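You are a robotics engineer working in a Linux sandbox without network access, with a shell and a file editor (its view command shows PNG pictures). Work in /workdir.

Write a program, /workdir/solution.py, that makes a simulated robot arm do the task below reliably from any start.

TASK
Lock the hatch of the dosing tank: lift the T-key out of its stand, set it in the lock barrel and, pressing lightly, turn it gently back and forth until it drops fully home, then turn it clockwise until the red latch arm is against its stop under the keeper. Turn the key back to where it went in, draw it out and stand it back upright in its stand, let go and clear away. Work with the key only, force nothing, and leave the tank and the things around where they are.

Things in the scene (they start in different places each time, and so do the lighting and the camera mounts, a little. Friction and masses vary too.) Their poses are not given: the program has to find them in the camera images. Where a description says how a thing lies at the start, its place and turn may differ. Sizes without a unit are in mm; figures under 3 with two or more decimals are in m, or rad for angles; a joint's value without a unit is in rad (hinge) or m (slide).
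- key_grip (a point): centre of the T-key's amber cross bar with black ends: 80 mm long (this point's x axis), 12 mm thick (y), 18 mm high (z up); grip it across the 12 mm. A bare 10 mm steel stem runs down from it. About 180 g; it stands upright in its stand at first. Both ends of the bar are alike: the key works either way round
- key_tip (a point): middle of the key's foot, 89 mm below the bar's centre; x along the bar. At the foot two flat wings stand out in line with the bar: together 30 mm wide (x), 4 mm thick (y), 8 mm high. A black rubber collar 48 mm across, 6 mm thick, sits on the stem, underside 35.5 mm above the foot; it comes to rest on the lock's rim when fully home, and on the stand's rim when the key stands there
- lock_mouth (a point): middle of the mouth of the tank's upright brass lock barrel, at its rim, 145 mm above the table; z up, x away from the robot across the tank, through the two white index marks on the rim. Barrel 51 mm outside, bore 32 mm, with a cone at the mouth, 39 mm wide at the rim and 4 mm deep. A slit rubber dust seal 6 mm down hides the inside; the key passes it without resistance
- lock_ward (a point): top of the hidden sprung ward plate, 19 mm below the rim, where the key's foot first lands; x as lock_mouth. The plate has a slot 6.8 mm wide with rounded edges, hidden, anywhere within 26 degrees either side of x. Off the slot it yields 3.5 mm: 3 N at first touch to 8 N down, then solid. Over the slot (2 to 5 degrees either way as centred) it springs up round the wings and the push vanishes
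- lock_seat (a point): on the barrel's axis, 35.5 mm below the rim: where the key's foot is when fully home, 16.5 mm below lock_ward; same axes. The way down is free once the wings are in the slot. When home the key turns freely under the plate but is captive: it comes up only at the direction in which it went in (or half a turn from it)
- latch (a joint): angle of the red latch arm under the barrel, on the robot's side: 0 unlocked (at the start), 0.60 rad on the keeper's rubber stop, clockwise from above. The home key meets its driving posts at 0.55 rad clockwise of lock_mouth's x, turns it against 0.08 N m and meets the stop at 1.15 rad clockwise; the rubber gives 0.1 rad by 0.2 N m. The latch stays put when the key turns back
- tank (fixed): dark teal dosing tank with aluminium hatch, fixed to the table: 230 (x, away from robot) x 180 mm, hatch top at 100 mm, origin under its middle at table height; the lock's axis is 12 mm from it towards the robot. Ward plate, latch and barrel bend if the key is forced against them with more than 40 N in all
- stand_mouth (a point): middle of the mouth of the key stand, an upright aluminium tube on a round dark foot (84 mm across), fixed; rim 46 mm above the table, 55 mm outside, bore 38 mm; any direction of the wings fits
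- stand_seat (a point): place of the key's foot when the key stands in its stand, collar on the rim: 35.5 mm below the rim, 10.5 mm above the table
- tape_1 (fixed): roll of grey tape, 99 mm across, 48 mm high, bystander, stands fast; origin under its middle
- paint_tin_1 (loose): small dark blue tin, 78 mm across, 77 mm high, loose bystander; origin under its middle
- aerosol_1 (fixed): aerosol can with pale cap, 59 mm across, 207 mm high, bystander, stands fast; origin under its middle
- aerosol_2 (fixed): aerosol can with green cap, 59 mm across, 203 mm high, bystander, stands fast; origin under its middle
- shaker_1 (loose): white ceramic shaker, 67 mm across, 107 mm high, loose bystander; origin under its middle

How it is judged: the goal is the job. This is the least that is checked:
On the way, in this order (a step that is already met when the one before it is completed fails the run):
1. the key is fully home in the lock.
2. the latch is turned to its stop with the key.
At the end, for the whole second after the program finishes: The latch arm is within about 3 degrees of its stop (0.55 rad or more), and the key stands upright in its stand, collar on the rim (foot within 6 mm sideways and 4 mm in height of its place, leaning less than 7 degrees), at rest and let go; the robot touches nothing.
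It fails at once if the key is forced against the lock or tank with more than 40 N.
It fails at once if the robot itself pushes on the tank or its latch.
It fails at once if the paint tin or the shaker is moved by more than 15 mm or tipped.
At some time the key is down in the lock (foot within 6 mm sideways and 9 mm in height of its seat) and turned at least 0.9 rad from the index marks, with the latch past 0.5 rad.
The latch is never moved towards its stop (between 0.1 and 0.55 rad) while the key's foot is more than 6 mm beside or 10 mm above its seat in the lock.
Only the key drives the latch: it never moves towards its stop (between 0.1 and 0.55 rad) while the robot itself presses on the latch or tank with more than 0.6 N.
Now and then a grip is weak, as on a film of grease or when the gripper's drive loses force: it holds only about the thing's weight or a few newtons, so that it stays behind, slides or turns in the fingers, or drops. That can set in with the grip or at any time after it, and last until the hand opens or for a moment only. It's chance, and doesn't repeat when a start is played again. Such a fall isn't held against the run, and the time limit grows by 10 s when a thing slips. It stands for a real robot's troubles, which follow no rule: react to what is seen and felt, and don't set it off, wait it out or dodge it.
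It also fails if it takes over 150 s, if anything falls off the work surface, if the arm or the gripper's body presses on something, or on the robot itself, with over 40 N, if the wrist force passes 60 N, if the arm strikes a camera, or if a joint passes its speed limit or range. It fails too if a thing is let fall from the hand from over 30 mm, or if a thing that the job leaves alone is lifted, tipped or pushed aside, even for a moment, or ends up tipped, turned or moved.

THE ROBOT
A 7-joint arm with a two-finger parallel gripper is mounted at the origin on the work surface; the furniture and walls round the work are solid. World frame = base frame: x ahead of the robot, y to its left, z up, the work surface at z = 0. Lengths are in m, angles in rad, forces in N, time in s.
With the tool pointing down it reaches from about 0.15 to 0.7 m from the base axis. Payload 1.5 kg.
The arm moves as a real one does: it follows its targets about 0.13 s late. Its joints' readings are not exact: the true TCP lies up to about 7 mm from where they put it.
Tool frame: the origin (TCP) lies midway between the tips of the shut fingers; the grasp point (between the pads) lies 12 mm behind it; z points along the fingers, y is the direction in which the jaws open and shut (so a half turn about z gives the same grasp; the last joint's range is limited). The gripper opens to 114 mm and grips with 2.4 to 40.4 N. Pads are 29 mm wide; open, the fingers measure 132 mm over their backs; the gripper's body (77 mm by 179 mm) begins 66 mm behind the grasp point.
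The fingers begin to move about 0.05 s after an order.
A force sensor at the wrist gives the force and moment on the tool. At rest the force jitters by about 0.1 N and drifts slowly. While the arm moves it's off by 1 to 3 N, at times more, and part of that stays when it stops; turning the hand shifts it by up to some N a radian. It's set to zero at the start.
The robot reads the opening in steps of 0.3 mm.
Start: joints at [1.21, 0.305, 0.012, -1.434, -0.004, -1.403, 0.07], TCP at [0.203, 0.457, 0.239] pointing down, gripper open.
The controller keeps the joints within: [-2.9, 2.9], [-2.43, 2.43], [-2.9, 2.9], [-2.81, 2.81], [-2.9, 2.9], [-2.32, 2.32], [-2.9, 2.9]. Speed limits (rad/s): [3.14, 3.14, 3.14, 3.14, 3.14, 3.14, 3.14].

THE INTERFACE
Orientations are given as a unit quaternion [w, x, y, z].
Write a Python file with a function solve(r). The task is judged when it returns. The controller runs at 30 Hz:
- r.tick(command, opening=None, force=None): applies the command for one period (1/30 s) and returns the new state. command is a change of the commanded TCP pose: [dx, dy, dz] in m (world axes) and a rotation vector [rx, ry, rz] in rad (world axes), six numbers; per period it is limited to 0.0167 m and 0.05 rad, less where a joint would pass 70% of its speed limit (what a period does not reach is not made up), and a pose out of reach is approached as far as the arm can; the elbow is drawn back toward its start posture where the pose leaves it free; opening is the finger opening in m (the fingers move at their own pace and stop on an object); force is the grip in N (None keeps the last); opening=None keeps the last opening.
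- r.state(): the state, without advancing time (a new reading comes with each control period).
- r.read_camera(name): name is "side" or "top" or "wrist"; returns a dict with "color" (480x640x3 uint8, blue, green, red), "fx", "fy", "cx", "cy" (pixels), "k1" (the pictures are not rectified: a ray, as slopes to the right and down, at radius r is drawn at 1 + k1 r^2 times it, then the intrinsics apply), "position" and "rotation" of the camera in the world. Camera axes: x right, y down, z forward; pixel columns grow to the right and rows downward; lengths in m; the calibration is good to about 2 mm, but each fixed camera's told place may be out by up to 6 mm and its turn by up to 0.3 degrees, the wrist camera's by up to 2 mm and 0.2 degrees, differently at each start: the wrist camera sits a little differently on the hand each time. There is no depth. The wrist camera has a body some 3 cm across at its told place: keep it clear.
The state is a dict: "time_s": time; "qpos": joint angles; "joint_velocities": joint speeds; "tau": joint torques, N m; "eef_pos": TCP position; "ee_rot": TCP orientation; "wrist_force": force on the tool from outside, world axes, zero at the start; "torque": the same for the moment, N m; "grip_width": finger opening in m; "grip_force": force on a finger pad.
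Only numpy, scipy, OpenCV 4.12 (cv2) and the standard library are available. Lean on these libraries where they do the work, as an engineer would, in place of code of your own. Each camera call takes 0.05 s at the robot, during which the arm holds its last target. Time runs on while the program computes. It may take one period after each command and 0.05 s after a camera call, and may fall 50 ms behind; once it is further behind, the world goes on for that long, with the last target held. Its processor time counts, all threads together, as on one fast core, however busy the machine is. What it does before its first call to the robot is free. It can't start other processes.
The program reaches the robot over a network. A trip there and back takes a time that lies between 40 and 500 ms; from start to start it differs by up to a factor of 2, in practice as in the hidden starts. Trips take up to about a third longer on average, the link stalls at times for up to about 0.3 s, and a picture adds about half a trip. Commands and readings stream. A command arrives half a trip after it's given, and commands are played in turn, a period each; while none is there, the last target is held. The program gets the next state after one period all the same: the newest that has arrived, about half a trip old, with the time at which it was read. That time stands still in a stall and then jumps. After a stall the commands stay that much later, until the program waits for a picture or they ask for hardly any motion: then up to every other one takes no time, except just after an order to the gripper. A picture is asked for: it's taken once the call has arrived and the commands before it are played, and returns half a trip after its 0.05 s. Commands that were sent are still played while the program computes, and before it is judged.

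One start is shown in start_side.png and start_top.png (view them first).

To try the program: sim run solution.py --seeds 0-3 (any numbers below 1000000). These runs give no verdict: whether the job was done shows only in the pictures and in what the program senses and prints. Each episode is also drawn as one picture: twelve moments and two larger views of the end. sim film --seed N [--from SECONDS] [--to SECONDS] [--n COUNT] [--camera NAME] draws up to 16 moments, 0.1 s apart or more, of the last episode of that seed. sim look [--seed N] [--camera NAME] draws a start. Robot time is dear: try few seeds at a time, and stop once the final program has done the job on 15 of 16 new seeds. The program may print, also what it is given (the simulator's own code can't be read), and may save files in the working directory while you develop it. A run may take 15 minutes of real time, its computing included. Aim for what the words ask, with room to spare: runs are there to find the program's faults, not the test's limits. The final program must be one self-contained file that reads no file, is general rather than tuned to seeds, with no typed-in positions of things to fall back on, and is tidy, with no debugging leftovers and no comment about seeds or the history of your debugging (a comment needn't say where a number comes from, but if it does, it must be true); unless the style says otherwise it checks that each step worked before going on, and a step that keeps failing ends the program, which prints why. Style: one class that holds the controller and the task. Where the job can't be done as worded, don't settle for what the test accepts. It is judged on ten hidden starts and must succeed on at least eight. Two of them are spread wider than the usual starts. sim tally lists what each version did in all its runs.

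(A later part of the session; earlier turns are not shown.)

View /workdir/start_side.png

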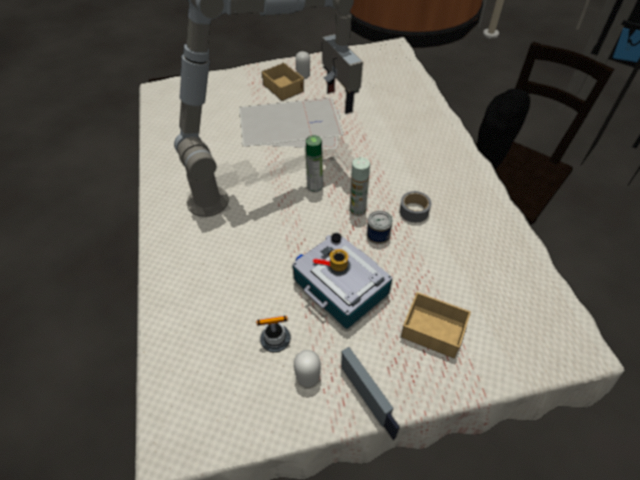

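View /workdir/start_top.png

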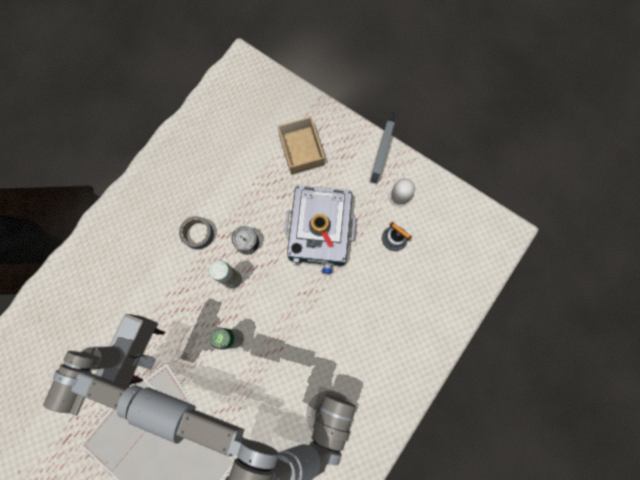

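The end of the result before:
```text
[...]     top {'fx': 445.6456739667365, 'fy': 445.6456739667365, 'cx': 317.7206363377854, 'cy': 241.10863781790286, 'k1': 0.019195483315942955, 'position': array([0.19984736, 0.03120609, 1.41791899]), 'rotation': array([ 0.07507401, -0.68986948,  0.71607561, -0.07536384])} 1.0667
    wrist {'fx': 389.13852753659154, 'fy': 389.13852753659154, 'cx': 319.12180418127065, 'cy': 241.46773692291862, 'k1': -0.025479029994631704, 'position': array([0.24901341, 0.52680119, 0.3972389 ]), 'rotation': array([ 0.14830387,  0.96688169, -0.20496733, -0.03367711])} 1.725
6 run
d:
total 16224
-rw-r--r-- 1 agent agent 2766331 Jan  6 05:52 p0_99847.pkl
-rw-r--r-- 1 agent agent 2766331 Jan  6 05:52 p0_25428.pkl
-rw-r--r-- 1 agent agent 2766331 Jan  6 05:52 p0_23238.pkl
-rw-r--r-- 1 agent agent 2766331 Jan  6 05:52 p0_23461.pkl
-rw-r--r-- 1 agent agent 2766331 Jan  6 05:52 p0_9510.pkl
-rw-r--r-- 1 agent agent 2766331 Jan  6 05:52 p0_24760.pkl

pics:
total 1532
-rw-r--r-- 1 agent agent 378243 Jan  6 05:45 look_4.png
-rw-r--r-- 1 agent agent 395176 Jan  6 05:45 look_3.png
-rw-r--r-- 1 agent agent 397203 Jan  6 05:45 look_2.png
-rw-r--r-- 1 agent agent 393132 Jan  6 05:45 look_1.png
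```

```bash
cd /workdir; cat > an0.py <<'E'
import numpy as np, cv2, pickle, glob
from scipy.spatial.transform import Rotation as Ro
np.set_printoptions(precision=4,suppress=True)
def R(q): return Ro.from_quat(q,scalar_first=True).as_matrix()
def proj(c,P):
    p=(P-c['position'])@R(c['rotation']); s=p[...,:2]/p[...,2:]
    s=s*(1+c['k1']*(s**2).sum(-1,keepdims=True)); return s*[c['fx'],c['fy']]+[c['cx'],c['cy']]
def ortho(c,cx,cy,z,half,res):
    g=np.arange(-half,half,res); X,Y=np.meshgrid(cx+g,cy-g)
    uv=proj(c,np.dstack([X,Y,np.full_like(X,z)])).astype(np.float32)
    return cv2.remap(c['color'],uv[...,0],uv[...,1],cv2.INTER_CUBIC)
if __name__=='__main__':
    ims=[]
    for f in sorted(glob.glob('d/p0*')):
        d=pickle.load(open(f,'rb')); ims.append(ortho(d['top'],.4,-.2,.12,.4,.0016))
    s=d['s'];w=d['wrist'];T=R(s['ee_rot']);print(T,T.T@(w['position']-s['eef_pos']),T.T@R(w['rotation']))
    cv2.imwrite('v.png',np.vstack([np.hstack(ims[:3]),np.hstack(ims[3:])])); cv2.imwrite('w.png',w['color'])
E
python3 an0.py
```

View /workdir/v.png

View /workdir/w.png

```text
[[ 0.4053  0.9141 -0.0081]
 [ 0.9141 -0.4054 -0.0069]
 [-0.0096 -0.0046 -0.9999]] [ 0.0826  0.0143 -0.1638] [[-0.0011 -0.9566 -0.2914]
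 [ 1.     -0.0011 -0.    ]
 [-0.0003 -0.2914  0.9566]]
```

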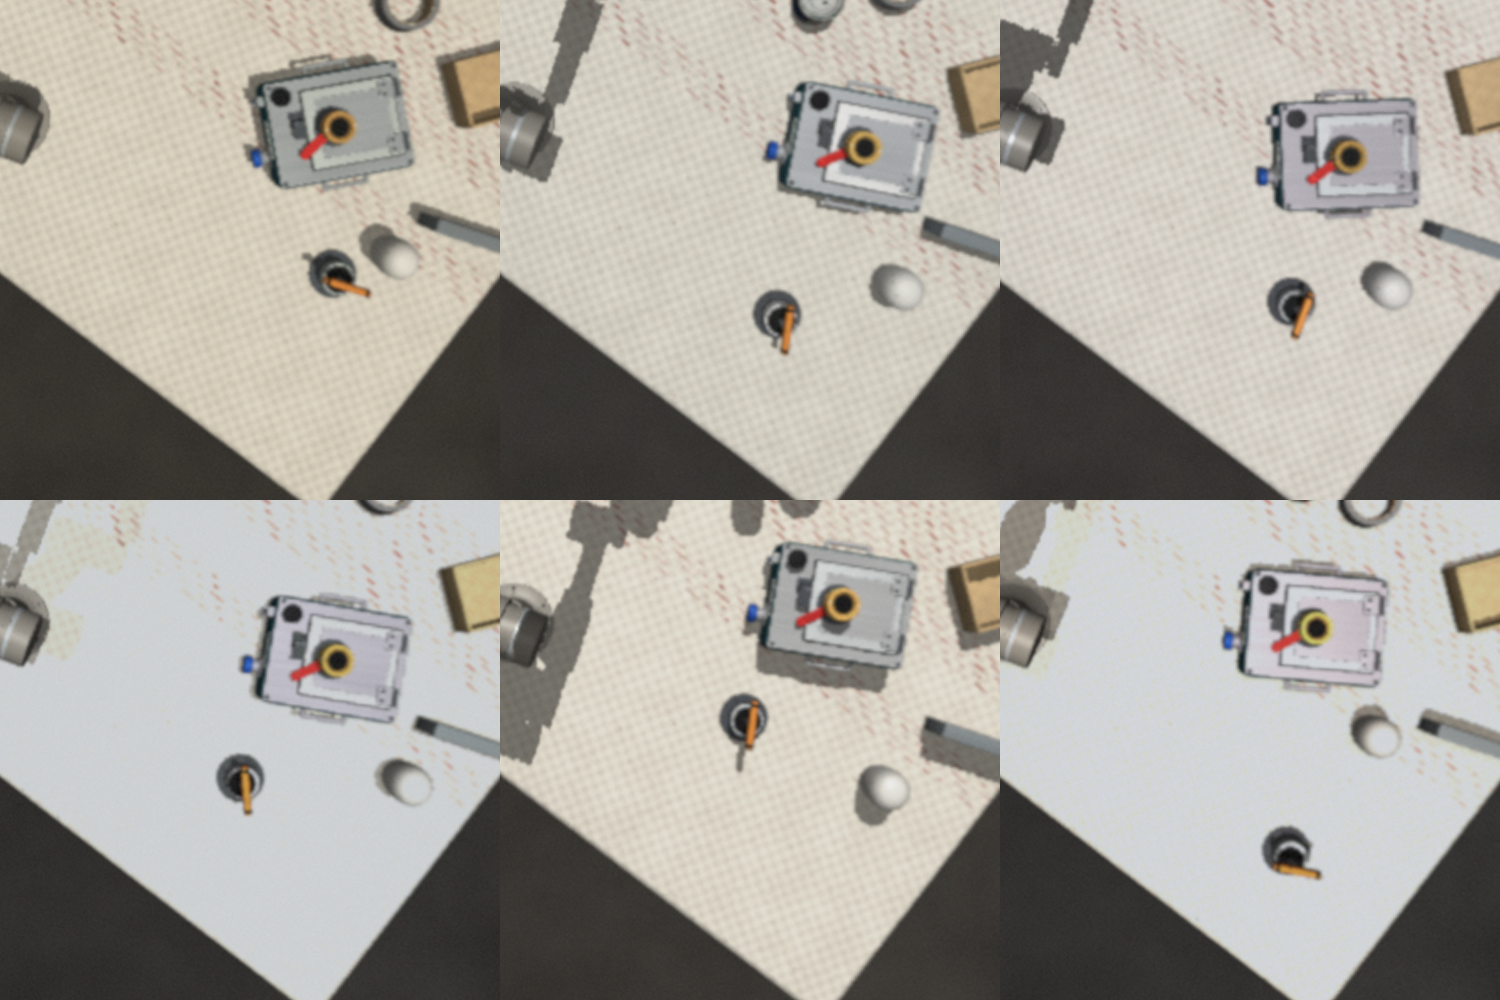

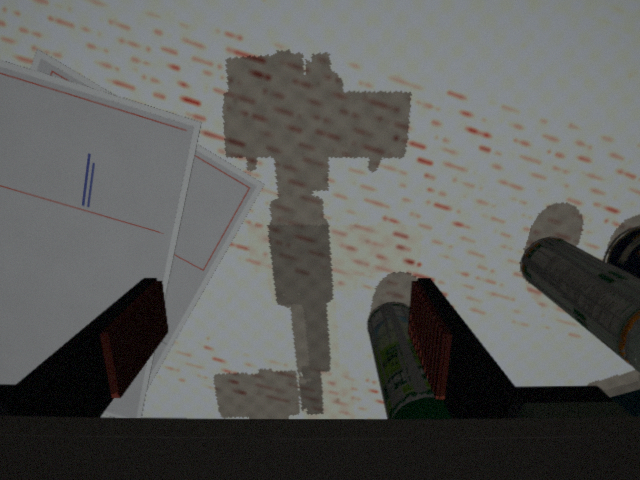

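```bash
cd /workdir; cat > an1.py <<'E'
from an0 import *
rows=[]
for f in sorted(glob.glob('d/p0*')):
    d=pickle.load(open(f,'rb')); row=[]
    for n in ('top','side'):
        o=ortho(d[n],.5,-.15,.12,.3,.002).astype(np.float32)
        b,g,r=cv2.split(o)
        warm=(np.minimum(r,1.6*g)-np.maximum(b,0)*1.0)/(r+b+30)
        yel=(np.minimum(r,g)-b)/(r+b+30)*2
        red=(r-g-np.abs(g-b)*1.5)/(r+g+30)*2
        row+= [o, np.clip(np.dstack([yel*0,yel,red])*255,0,255)]
    rows.append(np.vstack(row))
cv2.imwrite('v.png',np.hstack(rows).astype(np.uint8))
E
python3 an1.py
```

View /workdir/v.png

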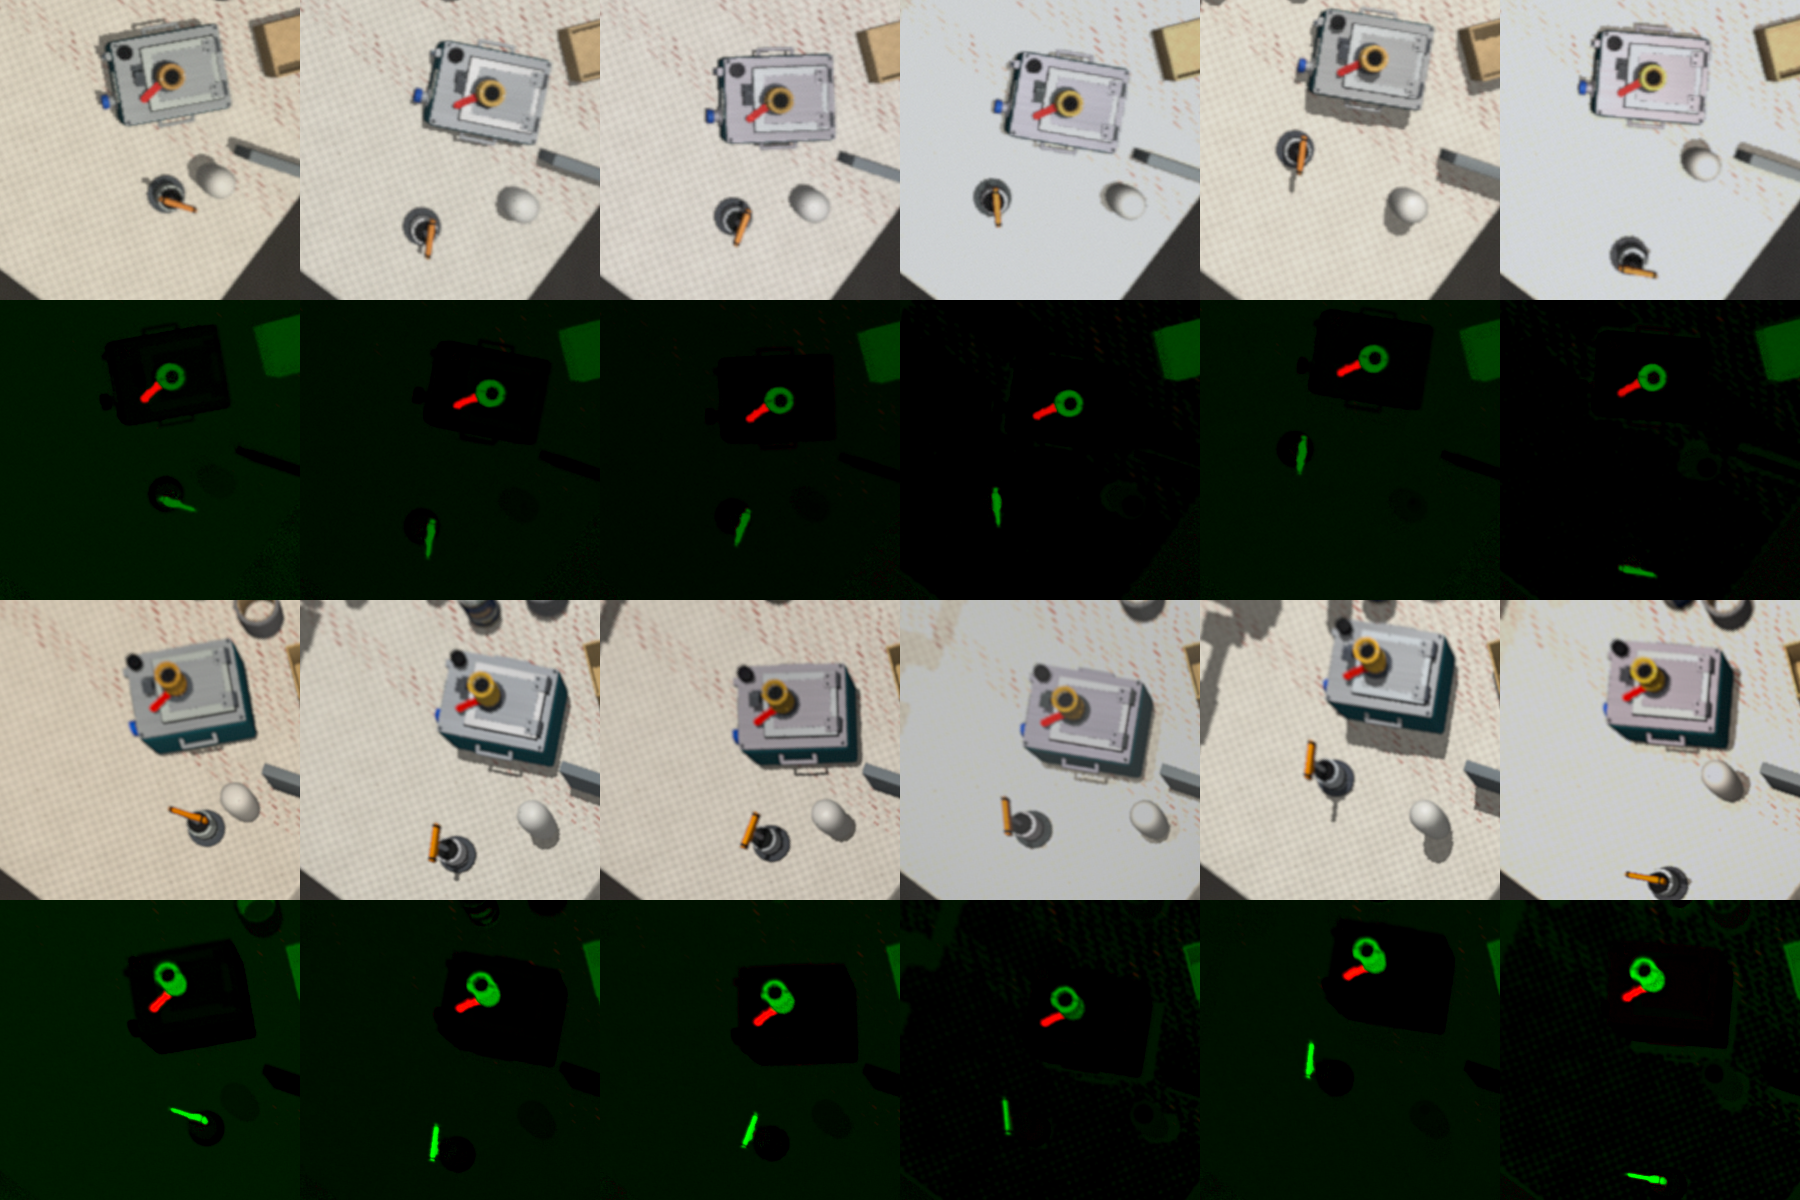

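```bash
cd /workdir; cat > base.py <<'E'
import numpy as np, cv2, pickle
from scipy.spatial.transform import Rotation
np.set_printoptions(precision=4,suppress=True,linewidth=160)
def rot(q): return Rotation.from_quat(q,scalar_first=True)
def down(yaw): return Rotation.from_euler('xz',[np.pi,yaw])
def project(c,P):
    p=(P-c['position'])@rot(c['rotation']).as_matrix(); s=p[...,:2]/p[...,2:]
    s=s*(1+c['k1']*(s**2).sum(-1,keepdims=True)); return s*[c['fx'],c['fy']]+[c['cx'],c['cy']]
def sample(c,img,P):
    uv=project(c,P).astype(np.float32); return cv2.remap(img,uv,None,cv2.INTER_LINEAR)
def yellow(c):
    b,g,r=cv2.split(c['color'].astype(np.float32)); return 2*(np.minimum(r,g)-b)/(r+b+30)
def grid(ctr,half,res):
    g=np.arange(-half,half+res/2,res); X,Y=np.meshgrid(g,g); return np.dstack([X,Y,0*X])+ctr
def coarse(top,side):
    res=.003; K=grid([0,0,0],.051,res); x,y=K[...,0],K[...,1]; rad=np.hypot(x,y)
    mean=lambda im,m: cv2.filter2D(im,-1,(m/m.sum()).astype(np.float32))
    G=grid([.35,0,.145],.6,res); sc=[]
    for c in (top,side):
        im=sample(c,yellow(c),G); sc.append(mean(im,(rad>.017)&(rad<.025))-np.maximum(mean(im,rad<.01),mean(im,(rad>.035)&(rad<.045))))
    s=np.minimum(*sc); i=np.unravel_index(s.argmax(),s.shape); lock=G[i]; ls=s[i]
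    G=grid([.35,0,.104],.6,res); ims=[sample(c,yellow(c),G) for c in (top,side)]; best=(-1,)
    for a in np.arange(0,np.pi,np.pi/12):
        u=abs(x*np.cos(a)+y*np.sin(a)); v=-x*np.sin(a)+y*np.cos(a)
        s=np.minimum(*[cv2.dilate(mean(im,(u<.032)&(abs(v)<.006))-np.maximum(mean(im,(u<.04)&(abs(v-.02)<.005)),mean(im,(u<.04)&(abs(v+.02)<.005))),np.ones((k,k))) for im,k in zip(ims,(1,9))])
        s[np.linalg.norm(G-lock,axis=2)<.08]=0
        i=np.unravel_index(s.argmax(),s.shape)
        if s[i]>best[0]: best=(s[i],G[i],a)
    return lock,ls,best
class Arm:
    def __init__(s,r):
        s.r=r; s.s=r.state(); s.p=s.s['eef_pos'].copy(); s.R=rot(s.s['ee_rot']); s.log=[]; s.pics={}; s.tag=''
    def step(s,p=None,R=None,**k):
        p=s.p if p is None else np.array(p,float); R=s.R if R is None else R
        s.s=s.r.tick(np.r_[p-s.p,(R*s.R.inv()).as_rotvec()],**k); s.p,s.R=p,R
        s.log.append(dict(s.s,cp=p,cq=R.as_quat(scalar_first=True),tag=s.tag))
    def move(s,p,R=None,v=.25,w=1.):
        R=s.R if R is None else R; p0,R0=s.p,s.R; d=np.array(p)-p0; rv=(R*R0.inv()).as_rotvec()
        n=int(30*max(.4,1.5*np.linalg.norm(d)/v,1.5*np.linalg.norm(rv)/w))
        for i in range(1,n+1):
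            t=i/n; t=t*t*(3-2*t); s.step(p0+d*t,Rotation.from_rotvec(rv*t)*R0)
    def wait(s,t,**k):
        for i in range(int(t*30)): s.step(**k); k={}
    def pic(s,name,cam='wrist'):
        s.wait(.5); c=s.r.read_camera(cam); s.step(); c['s']=s.s; s.pics[name]=c
        print(name,'t%.1f'%s.s['time_s'],'err',(s.s['eef_pos']-s.p)*1e3,(rot(s.s['ee_rot'])*s.R.inv()).as_rotvec(),'F',s.s['wrist_force'],s.s['torque'],s.s['grip_width'],s.s['grip_force'],'q7 %.2f'%s.s['qpos'][6])
        return c
E
cat > p1_body.py <<'E'
def solve(r):
    a=Arm(r); top=a.pic('top','top'); side=a.pic('side','side')
    lock,ls,(ks,key,ky)=coarse(top,side); print(lock,ls,key,ks,ky)
    a.move(a.p+[0,0,.07])
    a.move([*lock[:2],.30],down(0),v=.35)
    for z in (.22,.17):
        a.move([*lock[:2],z]); a.pic('L%g'%z)
    for y in (1.57,-1.57):
        a.move(a.p,down(y),w=1.4); a.pic('Ly%g'%y)
    ky=(ky+.5+np.pi/2)%np.pi-np.pi/2-.5
    a.move([*key[:2],.18],down(ky)); a.pic('K18')
    a.move([*key[:2],.135]); a.pic('K13')
    a.move(a.p,down(ky+(1.57 if ky<-.5 else -1.57)),w=1.4); a.pic('Ky')
    pickle.dump((a.pics,a.log),open('d/p1_%d.pkl'%(int(abs(top['position'][0])*1e6)%100000),'wb'))
E
python3 -c "
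from base import *
import glob,time
for f in sorted(glob.glob('d/p0*')):
    d=pickle.load(open(f,'rb')); t=time.process_time(); print(coarse(d['top'],d['side']),time.process_time()-t)
"
cat base.py p1_body.py > probe1.py; sim run probe1.py --seeds 4-5
```

```text
(array([ 0.539, -0.009,  0.145]), np.float32(0.12767777), (np.float32(0.33195418), array([ 0.557, -0.261,  0.104]), np.float64(2.8797932657906435))) 0.604476076
(array([ 0.575, -0.036,  0.145]), np.float32(0.37297156), (np.float32(0.32953435), array([ 0.464, -0.33 ,  0.104]), np.float64(1.5707963267948966))) 0.7020020599999999
(array([ 0.554, -0.048,  0.145]), np.float32(0.3506773), (np.float32(0.33880845), array([ 0.485, -0.309,  0.104]), np.float64(1.308996938995747))) 0.735566688
(array([ 0.536, -0.057,  0.145]), np.float32(0.2995491), (np.float32(0.46413955), array([ 0.395, -0.261,  0.104]), np.float64(1.5707963267948966))) 0.7332409440000003
(array([0.542, 0.033, 0.145]), np.float32(0.38785425), (np.float32(0.3546834), array([ 0.404, -0.165,  0.104]), np.float64(1.5707963267948966))) 0.7734077100000003
(array([ 0.5  , -0.003,  0.145]), np.float32(0.43279642), (np.float32(0.42973703), array([ 0.473, -0.396,  0.104]), np.float64(2.8797932657906435))) 0.7742265269999997
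seed 4: ran (25.46 s, 0.47 s of it while the program computed)
  peaks (forces smoothed over 0.04 s; joint_speed as a share of its limit): {'wrist_N': 4.45, 'joint_speed': 0.44}
  printed:
    top t1.0 err [-0.0896 -0.0817 -0.0983] [-0.0003  0.0004 -0.0001] F [ 0.0252  0.1742 -0.36  ] [0.0024 0.0242 0.0001] 0.11419499999999999 0.0 q7 0.07
    side t2.2 err [-0.0859 -0.0778 -0.0947] [-0.0003  0.0004 -0.0001] F [-0.0965  0.3532 -0.158 ] [ 0.0018  0.022  -0.0016] 0.11419499999999999 0.0 q7 0.07
    [ 0.536 -0.057  0.145] 0.30091077 [ 0.395 -0.261  0.104] 0.46160865 1.5707963267948966
    L0.22 t7.6 err [2.2421 0.811  3.9645] [-0.0047 -0.0092 -0.0014] F [-0.0298  0.5991 -0.4598] [-0.0017  0.0152  0.0018] 0.11419499999999999 0.0 q7 -0.10
    L0.17 t9.2 err [2.1488 0.8354 3.5387] [-0.0047 -0.0083 -0.0014] F [ 0.0366  0.3186 -0.2202] [-0.0258  0.01   -0.0038] 0.11419499999999999 0.0 q7 -0.09
    Ly1.57 t12.0 err [1.7165 0.9144 4.3007] [ 0.0094 -0.0045 -0.001 ] F [ 0.1105 -0.1544 -0.5957] [-0.0213  0.0121  0.002 ] 0.11419499999999999 0.0 q7 -1.57
    Ly-1.57 t16.6 err [2.2279 0.6963 4.289 ] [-0.0096  0.0045 -0.002 ] F [ 0.2012  0.4296 -0.3196] [-0.0114  0.0228 -0.0198] 0.11419499999999999 0.0 q7 1.45
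    K18 t19.2 err [2.2296 0.9962 4.23  ] [-0.0095  0.0047 -0.0008] F [ 0.324   0.5403 -0.4198] [-0.0326  0.0098 -0.0003] 0.11419499999999999 0.0 q7 1.01
    K13 t20.9 err [2.1372 0.8645 3.8743] [-0.0093  0.0053 -0.0014] F [ 0.3648  0.5566 -0.1622] [-0.0229  0.01   -0.0063] 0.11419499999999999 0.0 q7 1.02
    Ky t23.8 err [1.6622 1.1802 4.0467] [-0.0044 -0.0089 -0.0008] F [-0.3496  0.2486 -0.2117] [-0.0094  0.0222 -0.0057] 0.11419499999999999 0.0 q7 -0.48
seed 5: ran (25.66 s, 0.4 s of it while the program computed)
  peaks (forces smoothed over 0.04 s; joint_speed as a share of its limit): {'wrist_N': 1.7, 'joint_speed': 0.44}
  printed:
    top t1.0 err [-0.0906 -0.0813 -0.0879] [-0.0003  0.0004 -0.0001] F [-0.1948 -0.0793 -0.2118] [-0.0064  0.007   0.0043] 0.11419499999999999 0.0 q7 0.07
    side t2.1 err [-0.0845 -0.0778 -0.0932] [-0.0003  0.0004 -0.0001] F [-0.2375 -0.0881 -0.3565] [-0.009   0.0213 -0.0024] 0.11419499999999999 0.0 q7 0.07
    [ 0.5   -0.003  0.145] 0.4375445 [ 0.479 -0.399  0.104] 0.43218476 2.8797932657906435
    L0.22 t7.0 err [2.2546 0.8398 3.8931] [-0.0048 -0.009  -0.0014] F [ 0.3225 -0.022  -0.5687] [-0.0388 -0.0152 -0.0064] 0.11419499999999999 0.0 q7 0.00
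    L0.17 t8.6 err [2.1562 0.8328 3.559 ] [-0.0049 -0.0083 -0.0014] F [ 0.3335 -0.1135 -0.3371] [-0.0392 -0.0124 -0.0007] 0.11419499999999999 0.0 q7 0.01
    Ly1.57 t11.4 err [1.4477 0.8378 4.1956] [ 0.0094 -0.0041 -0.0011] F [ 0.0538  0.0492 -0.2439] [-0.0245  0.0063  0.0086] 0.11419499999999999 0.0 q7 -1.49
    Ly-1.57 t16.0 err [2.218  0.8018 4.3002] [-0.0096  0.0045 -0.0017] F [ 0.3984 -0.6366 -0.4432] [-0.0694 -0.009  -0.0258] 0.11419499999999999 0.0 q7 1.55
    K18 t19.6 err [2.29   1.0651 4.1889] [-0.0069 -0.008  -0.0004] F [ 0.4394 -0.4011 -0.3202] [-0.051   0.0016 -0.0053] 0.11419499999999999 0.0 q7 -0.35
    K13 t21.1 err [2.0444 0.6386 4.0771] [-0.0069 -0.0081 -0.0021] F [ 0.3572 -0.5307 -0.0667] [-0.0518 -0.0109 -0.0154] 0.11419499999999999 0.0 q7 -0.35
    Ky t24.0 err [2.7684 0.0037 4.5363] [-0.0091  0.0059 -0.0022] F [-0.0701 -0.7261 -0.057 ] [-0.0801  0.0013 -0.026 ] 0.11419499999999999 0.0 q7 1.15
seed 4 drawn, picture: /workdir/pics/film_8_4.png
seed 5 drawn, picture: /workdir/pics/film_8_5.png
2 run
```

```bash
cd /workdir; python3 -c "import matplotlib; print(matplotlib.__version__)"; cat > an2.py <<'E'
from base import *
import glob
rows=[]
for f in sorted(glob.glob('d/p1*')):
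    P,L=pickle.load(open(f,'rb'))
    rows.append(np.hstack([P[k]['color'] for k in ('L0.17','Ly1.57','K13')]))
cv2.imwrite('v.png',np.vstack(rows))
for l in L[55:260:4]: print('%.2f'%l['time_s'],l['cp'],(l['eef_pos']-l['cp'])*1e3,l['wrist_force'],l['torque'])
E
python3 an2.py
```

View /workdir/v.png

```text
3.36 [0.2245 0.4201 0.304 ] [-22.3635  36.1592 -19.2952] [0.146  0.267  0.1859] [-0.0184  0.0073  0.0014]
3.50 [0.2409 0.395  0.3037] [-38.3375  61.3434  -2.2094] [-0.0846 -0.1997 -0.2411] [ 0.019  -0.0087 -0.0068]
3.62 [0.2604 0.3649 0.3034] [-57.4241  89.1024   2.4756] [-1.1542  0.3745 -0.4012] [0.0238 0.0554 0.01  ]
3.68 [0.2825 0.3311 0.3031] [-76.3289 118.9296   4.6029] [-0.3796  0.5716 -0.0835] [-0.0011  0.0563  0.0036]
3.89 [0.3064 0.2944 0.3028] [-80.2041 127.456    5.7425] [ 0.1729  0.8617 -1.2732] [ 0.0295  0.0291 -0.0061]
4.03 [0.3314 0.2559 0.3024] [-88.583  140.832    6.1694] [ 0.8983 -0.4806  0.0868] [-0.049   0.0185  0.0154]
4.16 [0.357  0.2166 0.3021] [-97.3894 154.7488   5.9922] [-0.4946 -0.2732 -0.9212] [-0.0163  0.0272 -0.0112]
4.30 [0.3824 0.1776 0.3017] [-100.9589  159.995     6.1394] [-0.8177 -0.0134  0.5566] [-0.0196  0.0164 -0.0058]
4.42 [0.4069 0.1399 0.3013] [-103.4781  164.0319    6.2754] [0.8731 0.0755 0.2327] [ 0.0223 -0.001   0.0023]
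4.54 [0.43   0.1045 0.301 ] [-104.8597  166.2587    6.3503] [-0.8523 -0.3078 -0.6491] [-0.0053  0.011   0.0005]
4.70 [0.4509 0.0724 0.3007] [-96.0185 151.8421   6.8418] [ 0.2311  0.3508 -0.0899] [ 0.0128 -0.0027  0.0009]
4.83 [0.4689 0.0447 0.3004] [-92.1537 141.3082   5.9692] [-0.7498  0.395  -1.7852] [-0.0236  0.0193 -0.0008]
4.97 [0.4834 0.0224 0.3002] [-80.4015 123.5712   5.9031] [-0.8224  0.6126 -1.135 ] [-0.0198 -0.0072 -0.0045]
5.09 [0.4938 0.0065 0.3001] [-68.8952 105.6031   5.8198] [ 0.1733  0.9218 -0.6148] [-0.0375 -0.0165  0.006 ]
5.22 [ 0.4993 -0.0019  0.3   ] [-53.142   80.0322   5.7049] [ 0.2058 -0.6371 -0.1682] [-0.0439 -0.0104 -0.0073]
5.36 [ 0.5    -0.003   0.2956] [-35.4661  52.6967   9.905 ] [ 0.3899  0.5273 -0.8522] [-0.0406 -0.0249 -0.0143]
5.48 [ 0.5    -0.003   0.2685] [-21.2464  29.7992  36.8444] [ 0.515  -0.3185 -0.9398] [-0.0582 -0.0347 -0.0084]
5.62 [ 0.5    -0.003   0.2359] [-9.4486  9.8791 69.5078] [ 0.35   -0.3754 -0.8411] [-0.0681 -0.0131 -0.0088]
5.77 [ 0.5   -0.003  0.22 ] [-2.1395  0.1962 85.2261] [ 0.2993 -0.5456 -0.2003] [-0.0873 -0.0344 -0.0125]
5.90 [ 0.5   -0.003  0.22 ] [ 1.1411 -0.1372 81.7477] [-0.033  -0.2746  1.4383] [-0.0259 -0.0005 -0.0155]
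6.03 [ 0.5   -0.003  0.22 ] [ 3.6726  0.7075 59.2476] [ 0.3451 -0.4897 -0.3195] [-0.0315 -0.0132 -0.0154]
6.13 [ 0.5   -0.003  0.22 ] [ 3.6549  1.1222 35.838 ] [ 0.3656 -0.0667 -0.7934] [-0.0286  0.0077 -0.0038]
6.99 [ 0.5   -0.003  0.22 ] [2.2546 0.8398 3.8931] [ 0.3225 -0.022  -0.5687] [-0.0388 -0.0152 -0.0064]
7.11 [ 0.5   -0.003  0.207] [ 2.2076  0.8668 17.0759] [ 0.1232 -0.1101 -0.6535] [-0.0467 -0.0074 -0.0069]
7.26 [ 0.5   -0.003  0.183] [ 2.1779  0.872  41.2583] [ 0.1716 -0.3254 -0.7025] [-0.0501 -0.012  -0.0162]
7.39 [ 0.5   -0.003  0.17 ] [ 2.1637  0.8754 54.2421] [ 0.2223 -0.3019 -0.8618] [-0.0282 -0.0182 -0.0051]
7.51 [ 0.5   -0.003  0.17 ] [ 2.498   0.8196 52.5824] [ 0.3477 -0.0294  0.3926] [-0.0309 -0.0202 -0.0103]
7.65 [ 0.5   -0.003  0.17 ] [ 2.4889  0.821  40.0505] [ 0.2645 -0.3101  0.3728] [-0.0451 -0.0025 -0.0086]
7.78 [ 0.5   -0.003  0.17 ] [ 2.1024  0.958  19.4081] [ 0.4123 -0.4048 -0.8213] [-0.0224  0.0042  0.0056]
8.55 [ 0.5   -0.003  0.17 ] [2.1562 0.8328 3.559 ] [ 0.3335 -0.1135 -0.3371] [-0.0392 -0.0124 -0.0007]
8.70 [ 0.5   -0.003  0.17 ] [2.1457 0.8508 3.5328] [ 0.513   0.1182 -0.3142] [-0.0139 -0.0088 -0.0146]
8.82 [ 0.5   -0.003  0.17 ] [2.1379 0.8592 3.5283] [ 0.318  -0.123  -0.1441] [-0.0155 -0.0063 -0.0168]
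8.97 [ 0.5   -0.003  0.17 ] [2.1297 0.8573 3.5178] [ 0.2135 -0.1506 -0.1796] [-0.0326 -0.0104 -0.0199]
9.09 [ 0.5   -0.003  0.17 ] [2.106  0.8847 3.1576] [ 0.184   0.0366 -0.2649] [-0.0086 -0.0362 -0.0245]
9.22 [ 0.5   -0.003  0.17 ] [2.0998 0.9051 3.2189] [ 0.2978  0.1301 -0.6398] [-0.0152 -0.0117 -0.019 ]
9.36 [ 0.5   -0.003  0.17 ] [2.1193 0.8884 3.4185] [ 0.527   0.2343 -0.0458] [-0.0177 -0.0081 -0.0136]
9.49 [ 0.5   -0.003  0.17 ] [2.1145 0.8617 3.4485] [ 0.1986 -0.3098 -0.0342] [-0.0353 -0.0085 -0.0127]
9.62 [ 0.5   -0.003  0.17 ] [2.1082 0.8327 3.4571] [ 0.2663 -0.3434  0.2122] [-0.0221 -0.0138 -0.0167]
9.74 [ 0.5   -0.003  0.17 ] [2.102  0.8072 3.463 ] [ 0.7472 -0.4771 -0.3699] [-0.0082  0.004  -0.0026]
9.89 [ 0.5   -0.003  0.17 ] [2.1438 0.7756 3.4743] [-0.3201  0.4096  0.137 ] [-0.0183  0.0108 -0.0009]
10.02 [ 0.5   -0.003  0.17 ] [2.3321 0.7622 3.484 ] [-0.0666 -0.1399  0.1173] [-0.0367  0.0038  0.0107]
10.16 [ 0.5   -0.003  0.17 ] [2.5333 0.7571 3.4991] [-0.1935 -0.0243 -0.1811] [-0.0112  0.0083 -0.0023]
10.29 [ 0.5   -0.003  0.17 ] [2.5296 0.7371 3.5025] [-0.5536 -0.26   -0.8564] [-0.0354  0.015   0.0165]
10.43 [ 0.5   -0.003  0.17 ] [2.5347 0.728  3.5061] [-0.1186  0.4408 -0.4673] [-0.0033  0.0256 -0.0033]
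10.56 [ 0.5   -0.003  0.17 ] [2.5363 0.7183 3.5103] [-0.2433 -0.3686 -0.1373] [-0.0235  0.0104  0.0095]
10.70 [ 0.5   -0.003  0.17 ] [2.4995 0.7068 3.5041] [-0.3219 -0.3685 -0.22  ] [-0.0359  0.0137  0.0015]
11.47 [ 0.5   -0.003  0.17 ] [1.6744 0.875  4.3896] [-0.3806  0.0022 -0.3572] [-0.0069  0.0193  0.0067]
11.62 [ 0.5   -0.003  0.17 ] [1.9699 0.9062 4.6309] [ 0.1361 -0.0251 -0.1887] [-0.0095  0.0078  0.0032]
11.76 [ 0.5   -0.003  0.17 ] [2.1056 0.9192 4.7427] [-0.2332 -0.0508 -0.3807] [-0.0215  0.029   0.0077]
11.88 [ 0.5   -0.003  0.17 ] [2.1472 0.9147 4.8268] [-0.0116 -0.4082 -0.3905] [-0.0324  0.038  -0.0003]
12.02 [ 0.5   -0.003  0.17 ] [2.1709 0.8837 5.1868] [ 0.0329 -0.2548 -0.1784] [-0.0244  0.0149  0.0089]
12.15 [ 0.5   -0.003  0.17 ] [2.1184 0.8627 5.2491] [-0.1247 -0.2062  0.154 ] [-0.033   0.0162  0.0086]
Traceback (most recent call last):
  File "<string>", line 1, in <module>
    import matplotlib; print(matplotlib.__version__)
    ^^^^^^^^^^^^^^^^^
ModuleNotFoundError: No module named 'matplotlib'
```

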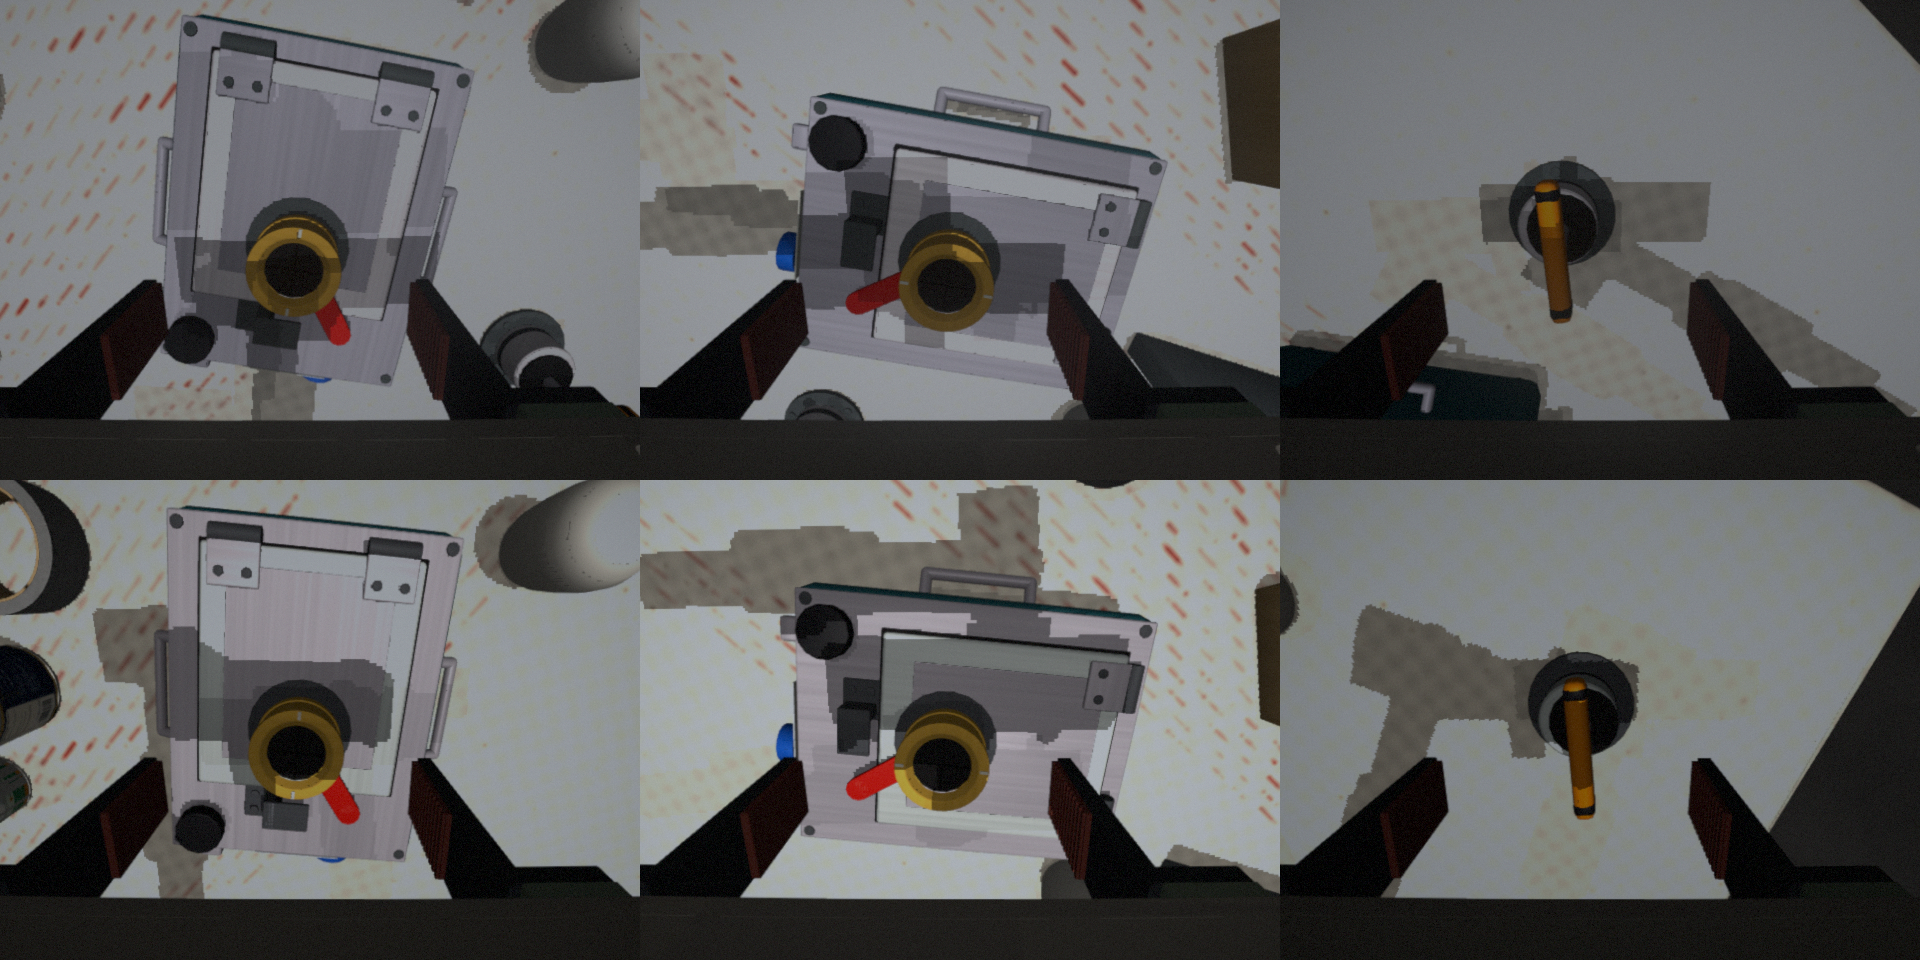

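```bash
cd /workdir; cat > an3.py <<'E'
from base import *
import glob
from scipy.optimize import least_squares
from scipy.ndimage import gaussian_filter1d
def edges(c,img,P,N,reach):
    t=np.arange(-reach,reach,.0001)
    prof=sample(c,img,P[:,None]+N[:,None]*t[:,None])
    g=gaussian_filter1d(prof,5,axis=1,order=1)
    return project(c,P+N*t[g.argmax(1)][:,None])
def onplane(c,uv,z):
    s=(uv-[c['cx'],c['cy']])/[c['fx'],c['fy']]; u=s
    for _ in range(4): u=s/(1+c['k1']*(u**2).sum(-1,keepdims=True))
    d=rot(c['rotation']).apply(np.c_[u,np.ones(len(u))]); return c['position']+d*((z-c['position'][2])/d[:,2])[:,None]
def fit(c,p):
    im=yellow(c); a=np.linspace(0,2*np.pi,90,endpoint=False); N=np.c_[np.cos(a),np.sin(a),0*a]
    far=N[N@(p-c['position'])>0]
    for reach in (.008,.004,.002):
        e1=edges(c,im,p+N*.016-[0,0,.004],N,reach); e2=edges(c,im,p+far*.0255,-far,reach)
        f=lambda p:np.r_[np.linalg.norm((onplane(c,e1,p[2]-.004)-p)[:,:2],axis=1)-.016,np.linalg.norm((onplane(c,e2,p[2])-p)[:,:2],axis=1)-.0255]*1e3
        s=least_squares(f,p,loss='cauchy',f_scale=.3,x_scale=.001); p=s.x
    return p,np.median(abs(s.fun)),onplane(c,project(c,p)[None],.145)[0]
rows=[]
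for f in sorted(glob.glob('d/p1*')):
    P,L=pickle.load(open(f,'rb')); lock,_,(_,key,_)=coarse(P['top'],P['side'])
    for k in P:
        if k[0]=='L': print(k,*fit(P[k],lock))
    rows.append(np.hstack([sample(P[k],P[k]['color'],grid(p,.06,.00025))[::-1] for k,p in (('L0.22',lock),('Ly1.57',lock),('K13',key),('Ky',key))]))
cv2.imwrite('v.png',(255*(np.vstack(rows)/255)**.6).astype(np.uint8))
E
python3 an3.py
```

View /workdir/v.png

```text
L0.22 [ 0.544  -0.0565  0.1421] 0.18419326352879864 [ 0.5449 -0.0567  0.145 ]
L0.17 [ 0.5438 -0.0565  0.143 ] 0.1898255846089214 [ 0.5446 -0.0566  0.145 ]
Ly1.57 [ 0.5439 -0.0594  0.1428] 0.13937686487218437 [ 0.544  -0.0585  0.145 ]
Ly-1.57 [ 0.5334 -0.1249  0.267 ] 0.8926898685549869 [ 0.5475 -0.1041  0.145 ]
L0.22 [ 0.5062 -0.0039  0.1413] 0.28877690691834 [ 0.5074 -0.0041  0.145 ]
L0.17 [ 0.5061 -0.0039  0.1431] 0.20182306362664937 [ 0.5069 -0.004   0.145 ]
Ly1.57 [ 0.5057 -0.0058  0.1422] 0.1953276631698614 [ 0.5058 -0.0046  0.145 ]
Ly-1.57 [ 0.5078 -0.0042  0.1427] 0.1128295007019886 [ 0.5076 -0.0051  0.145 ]
```

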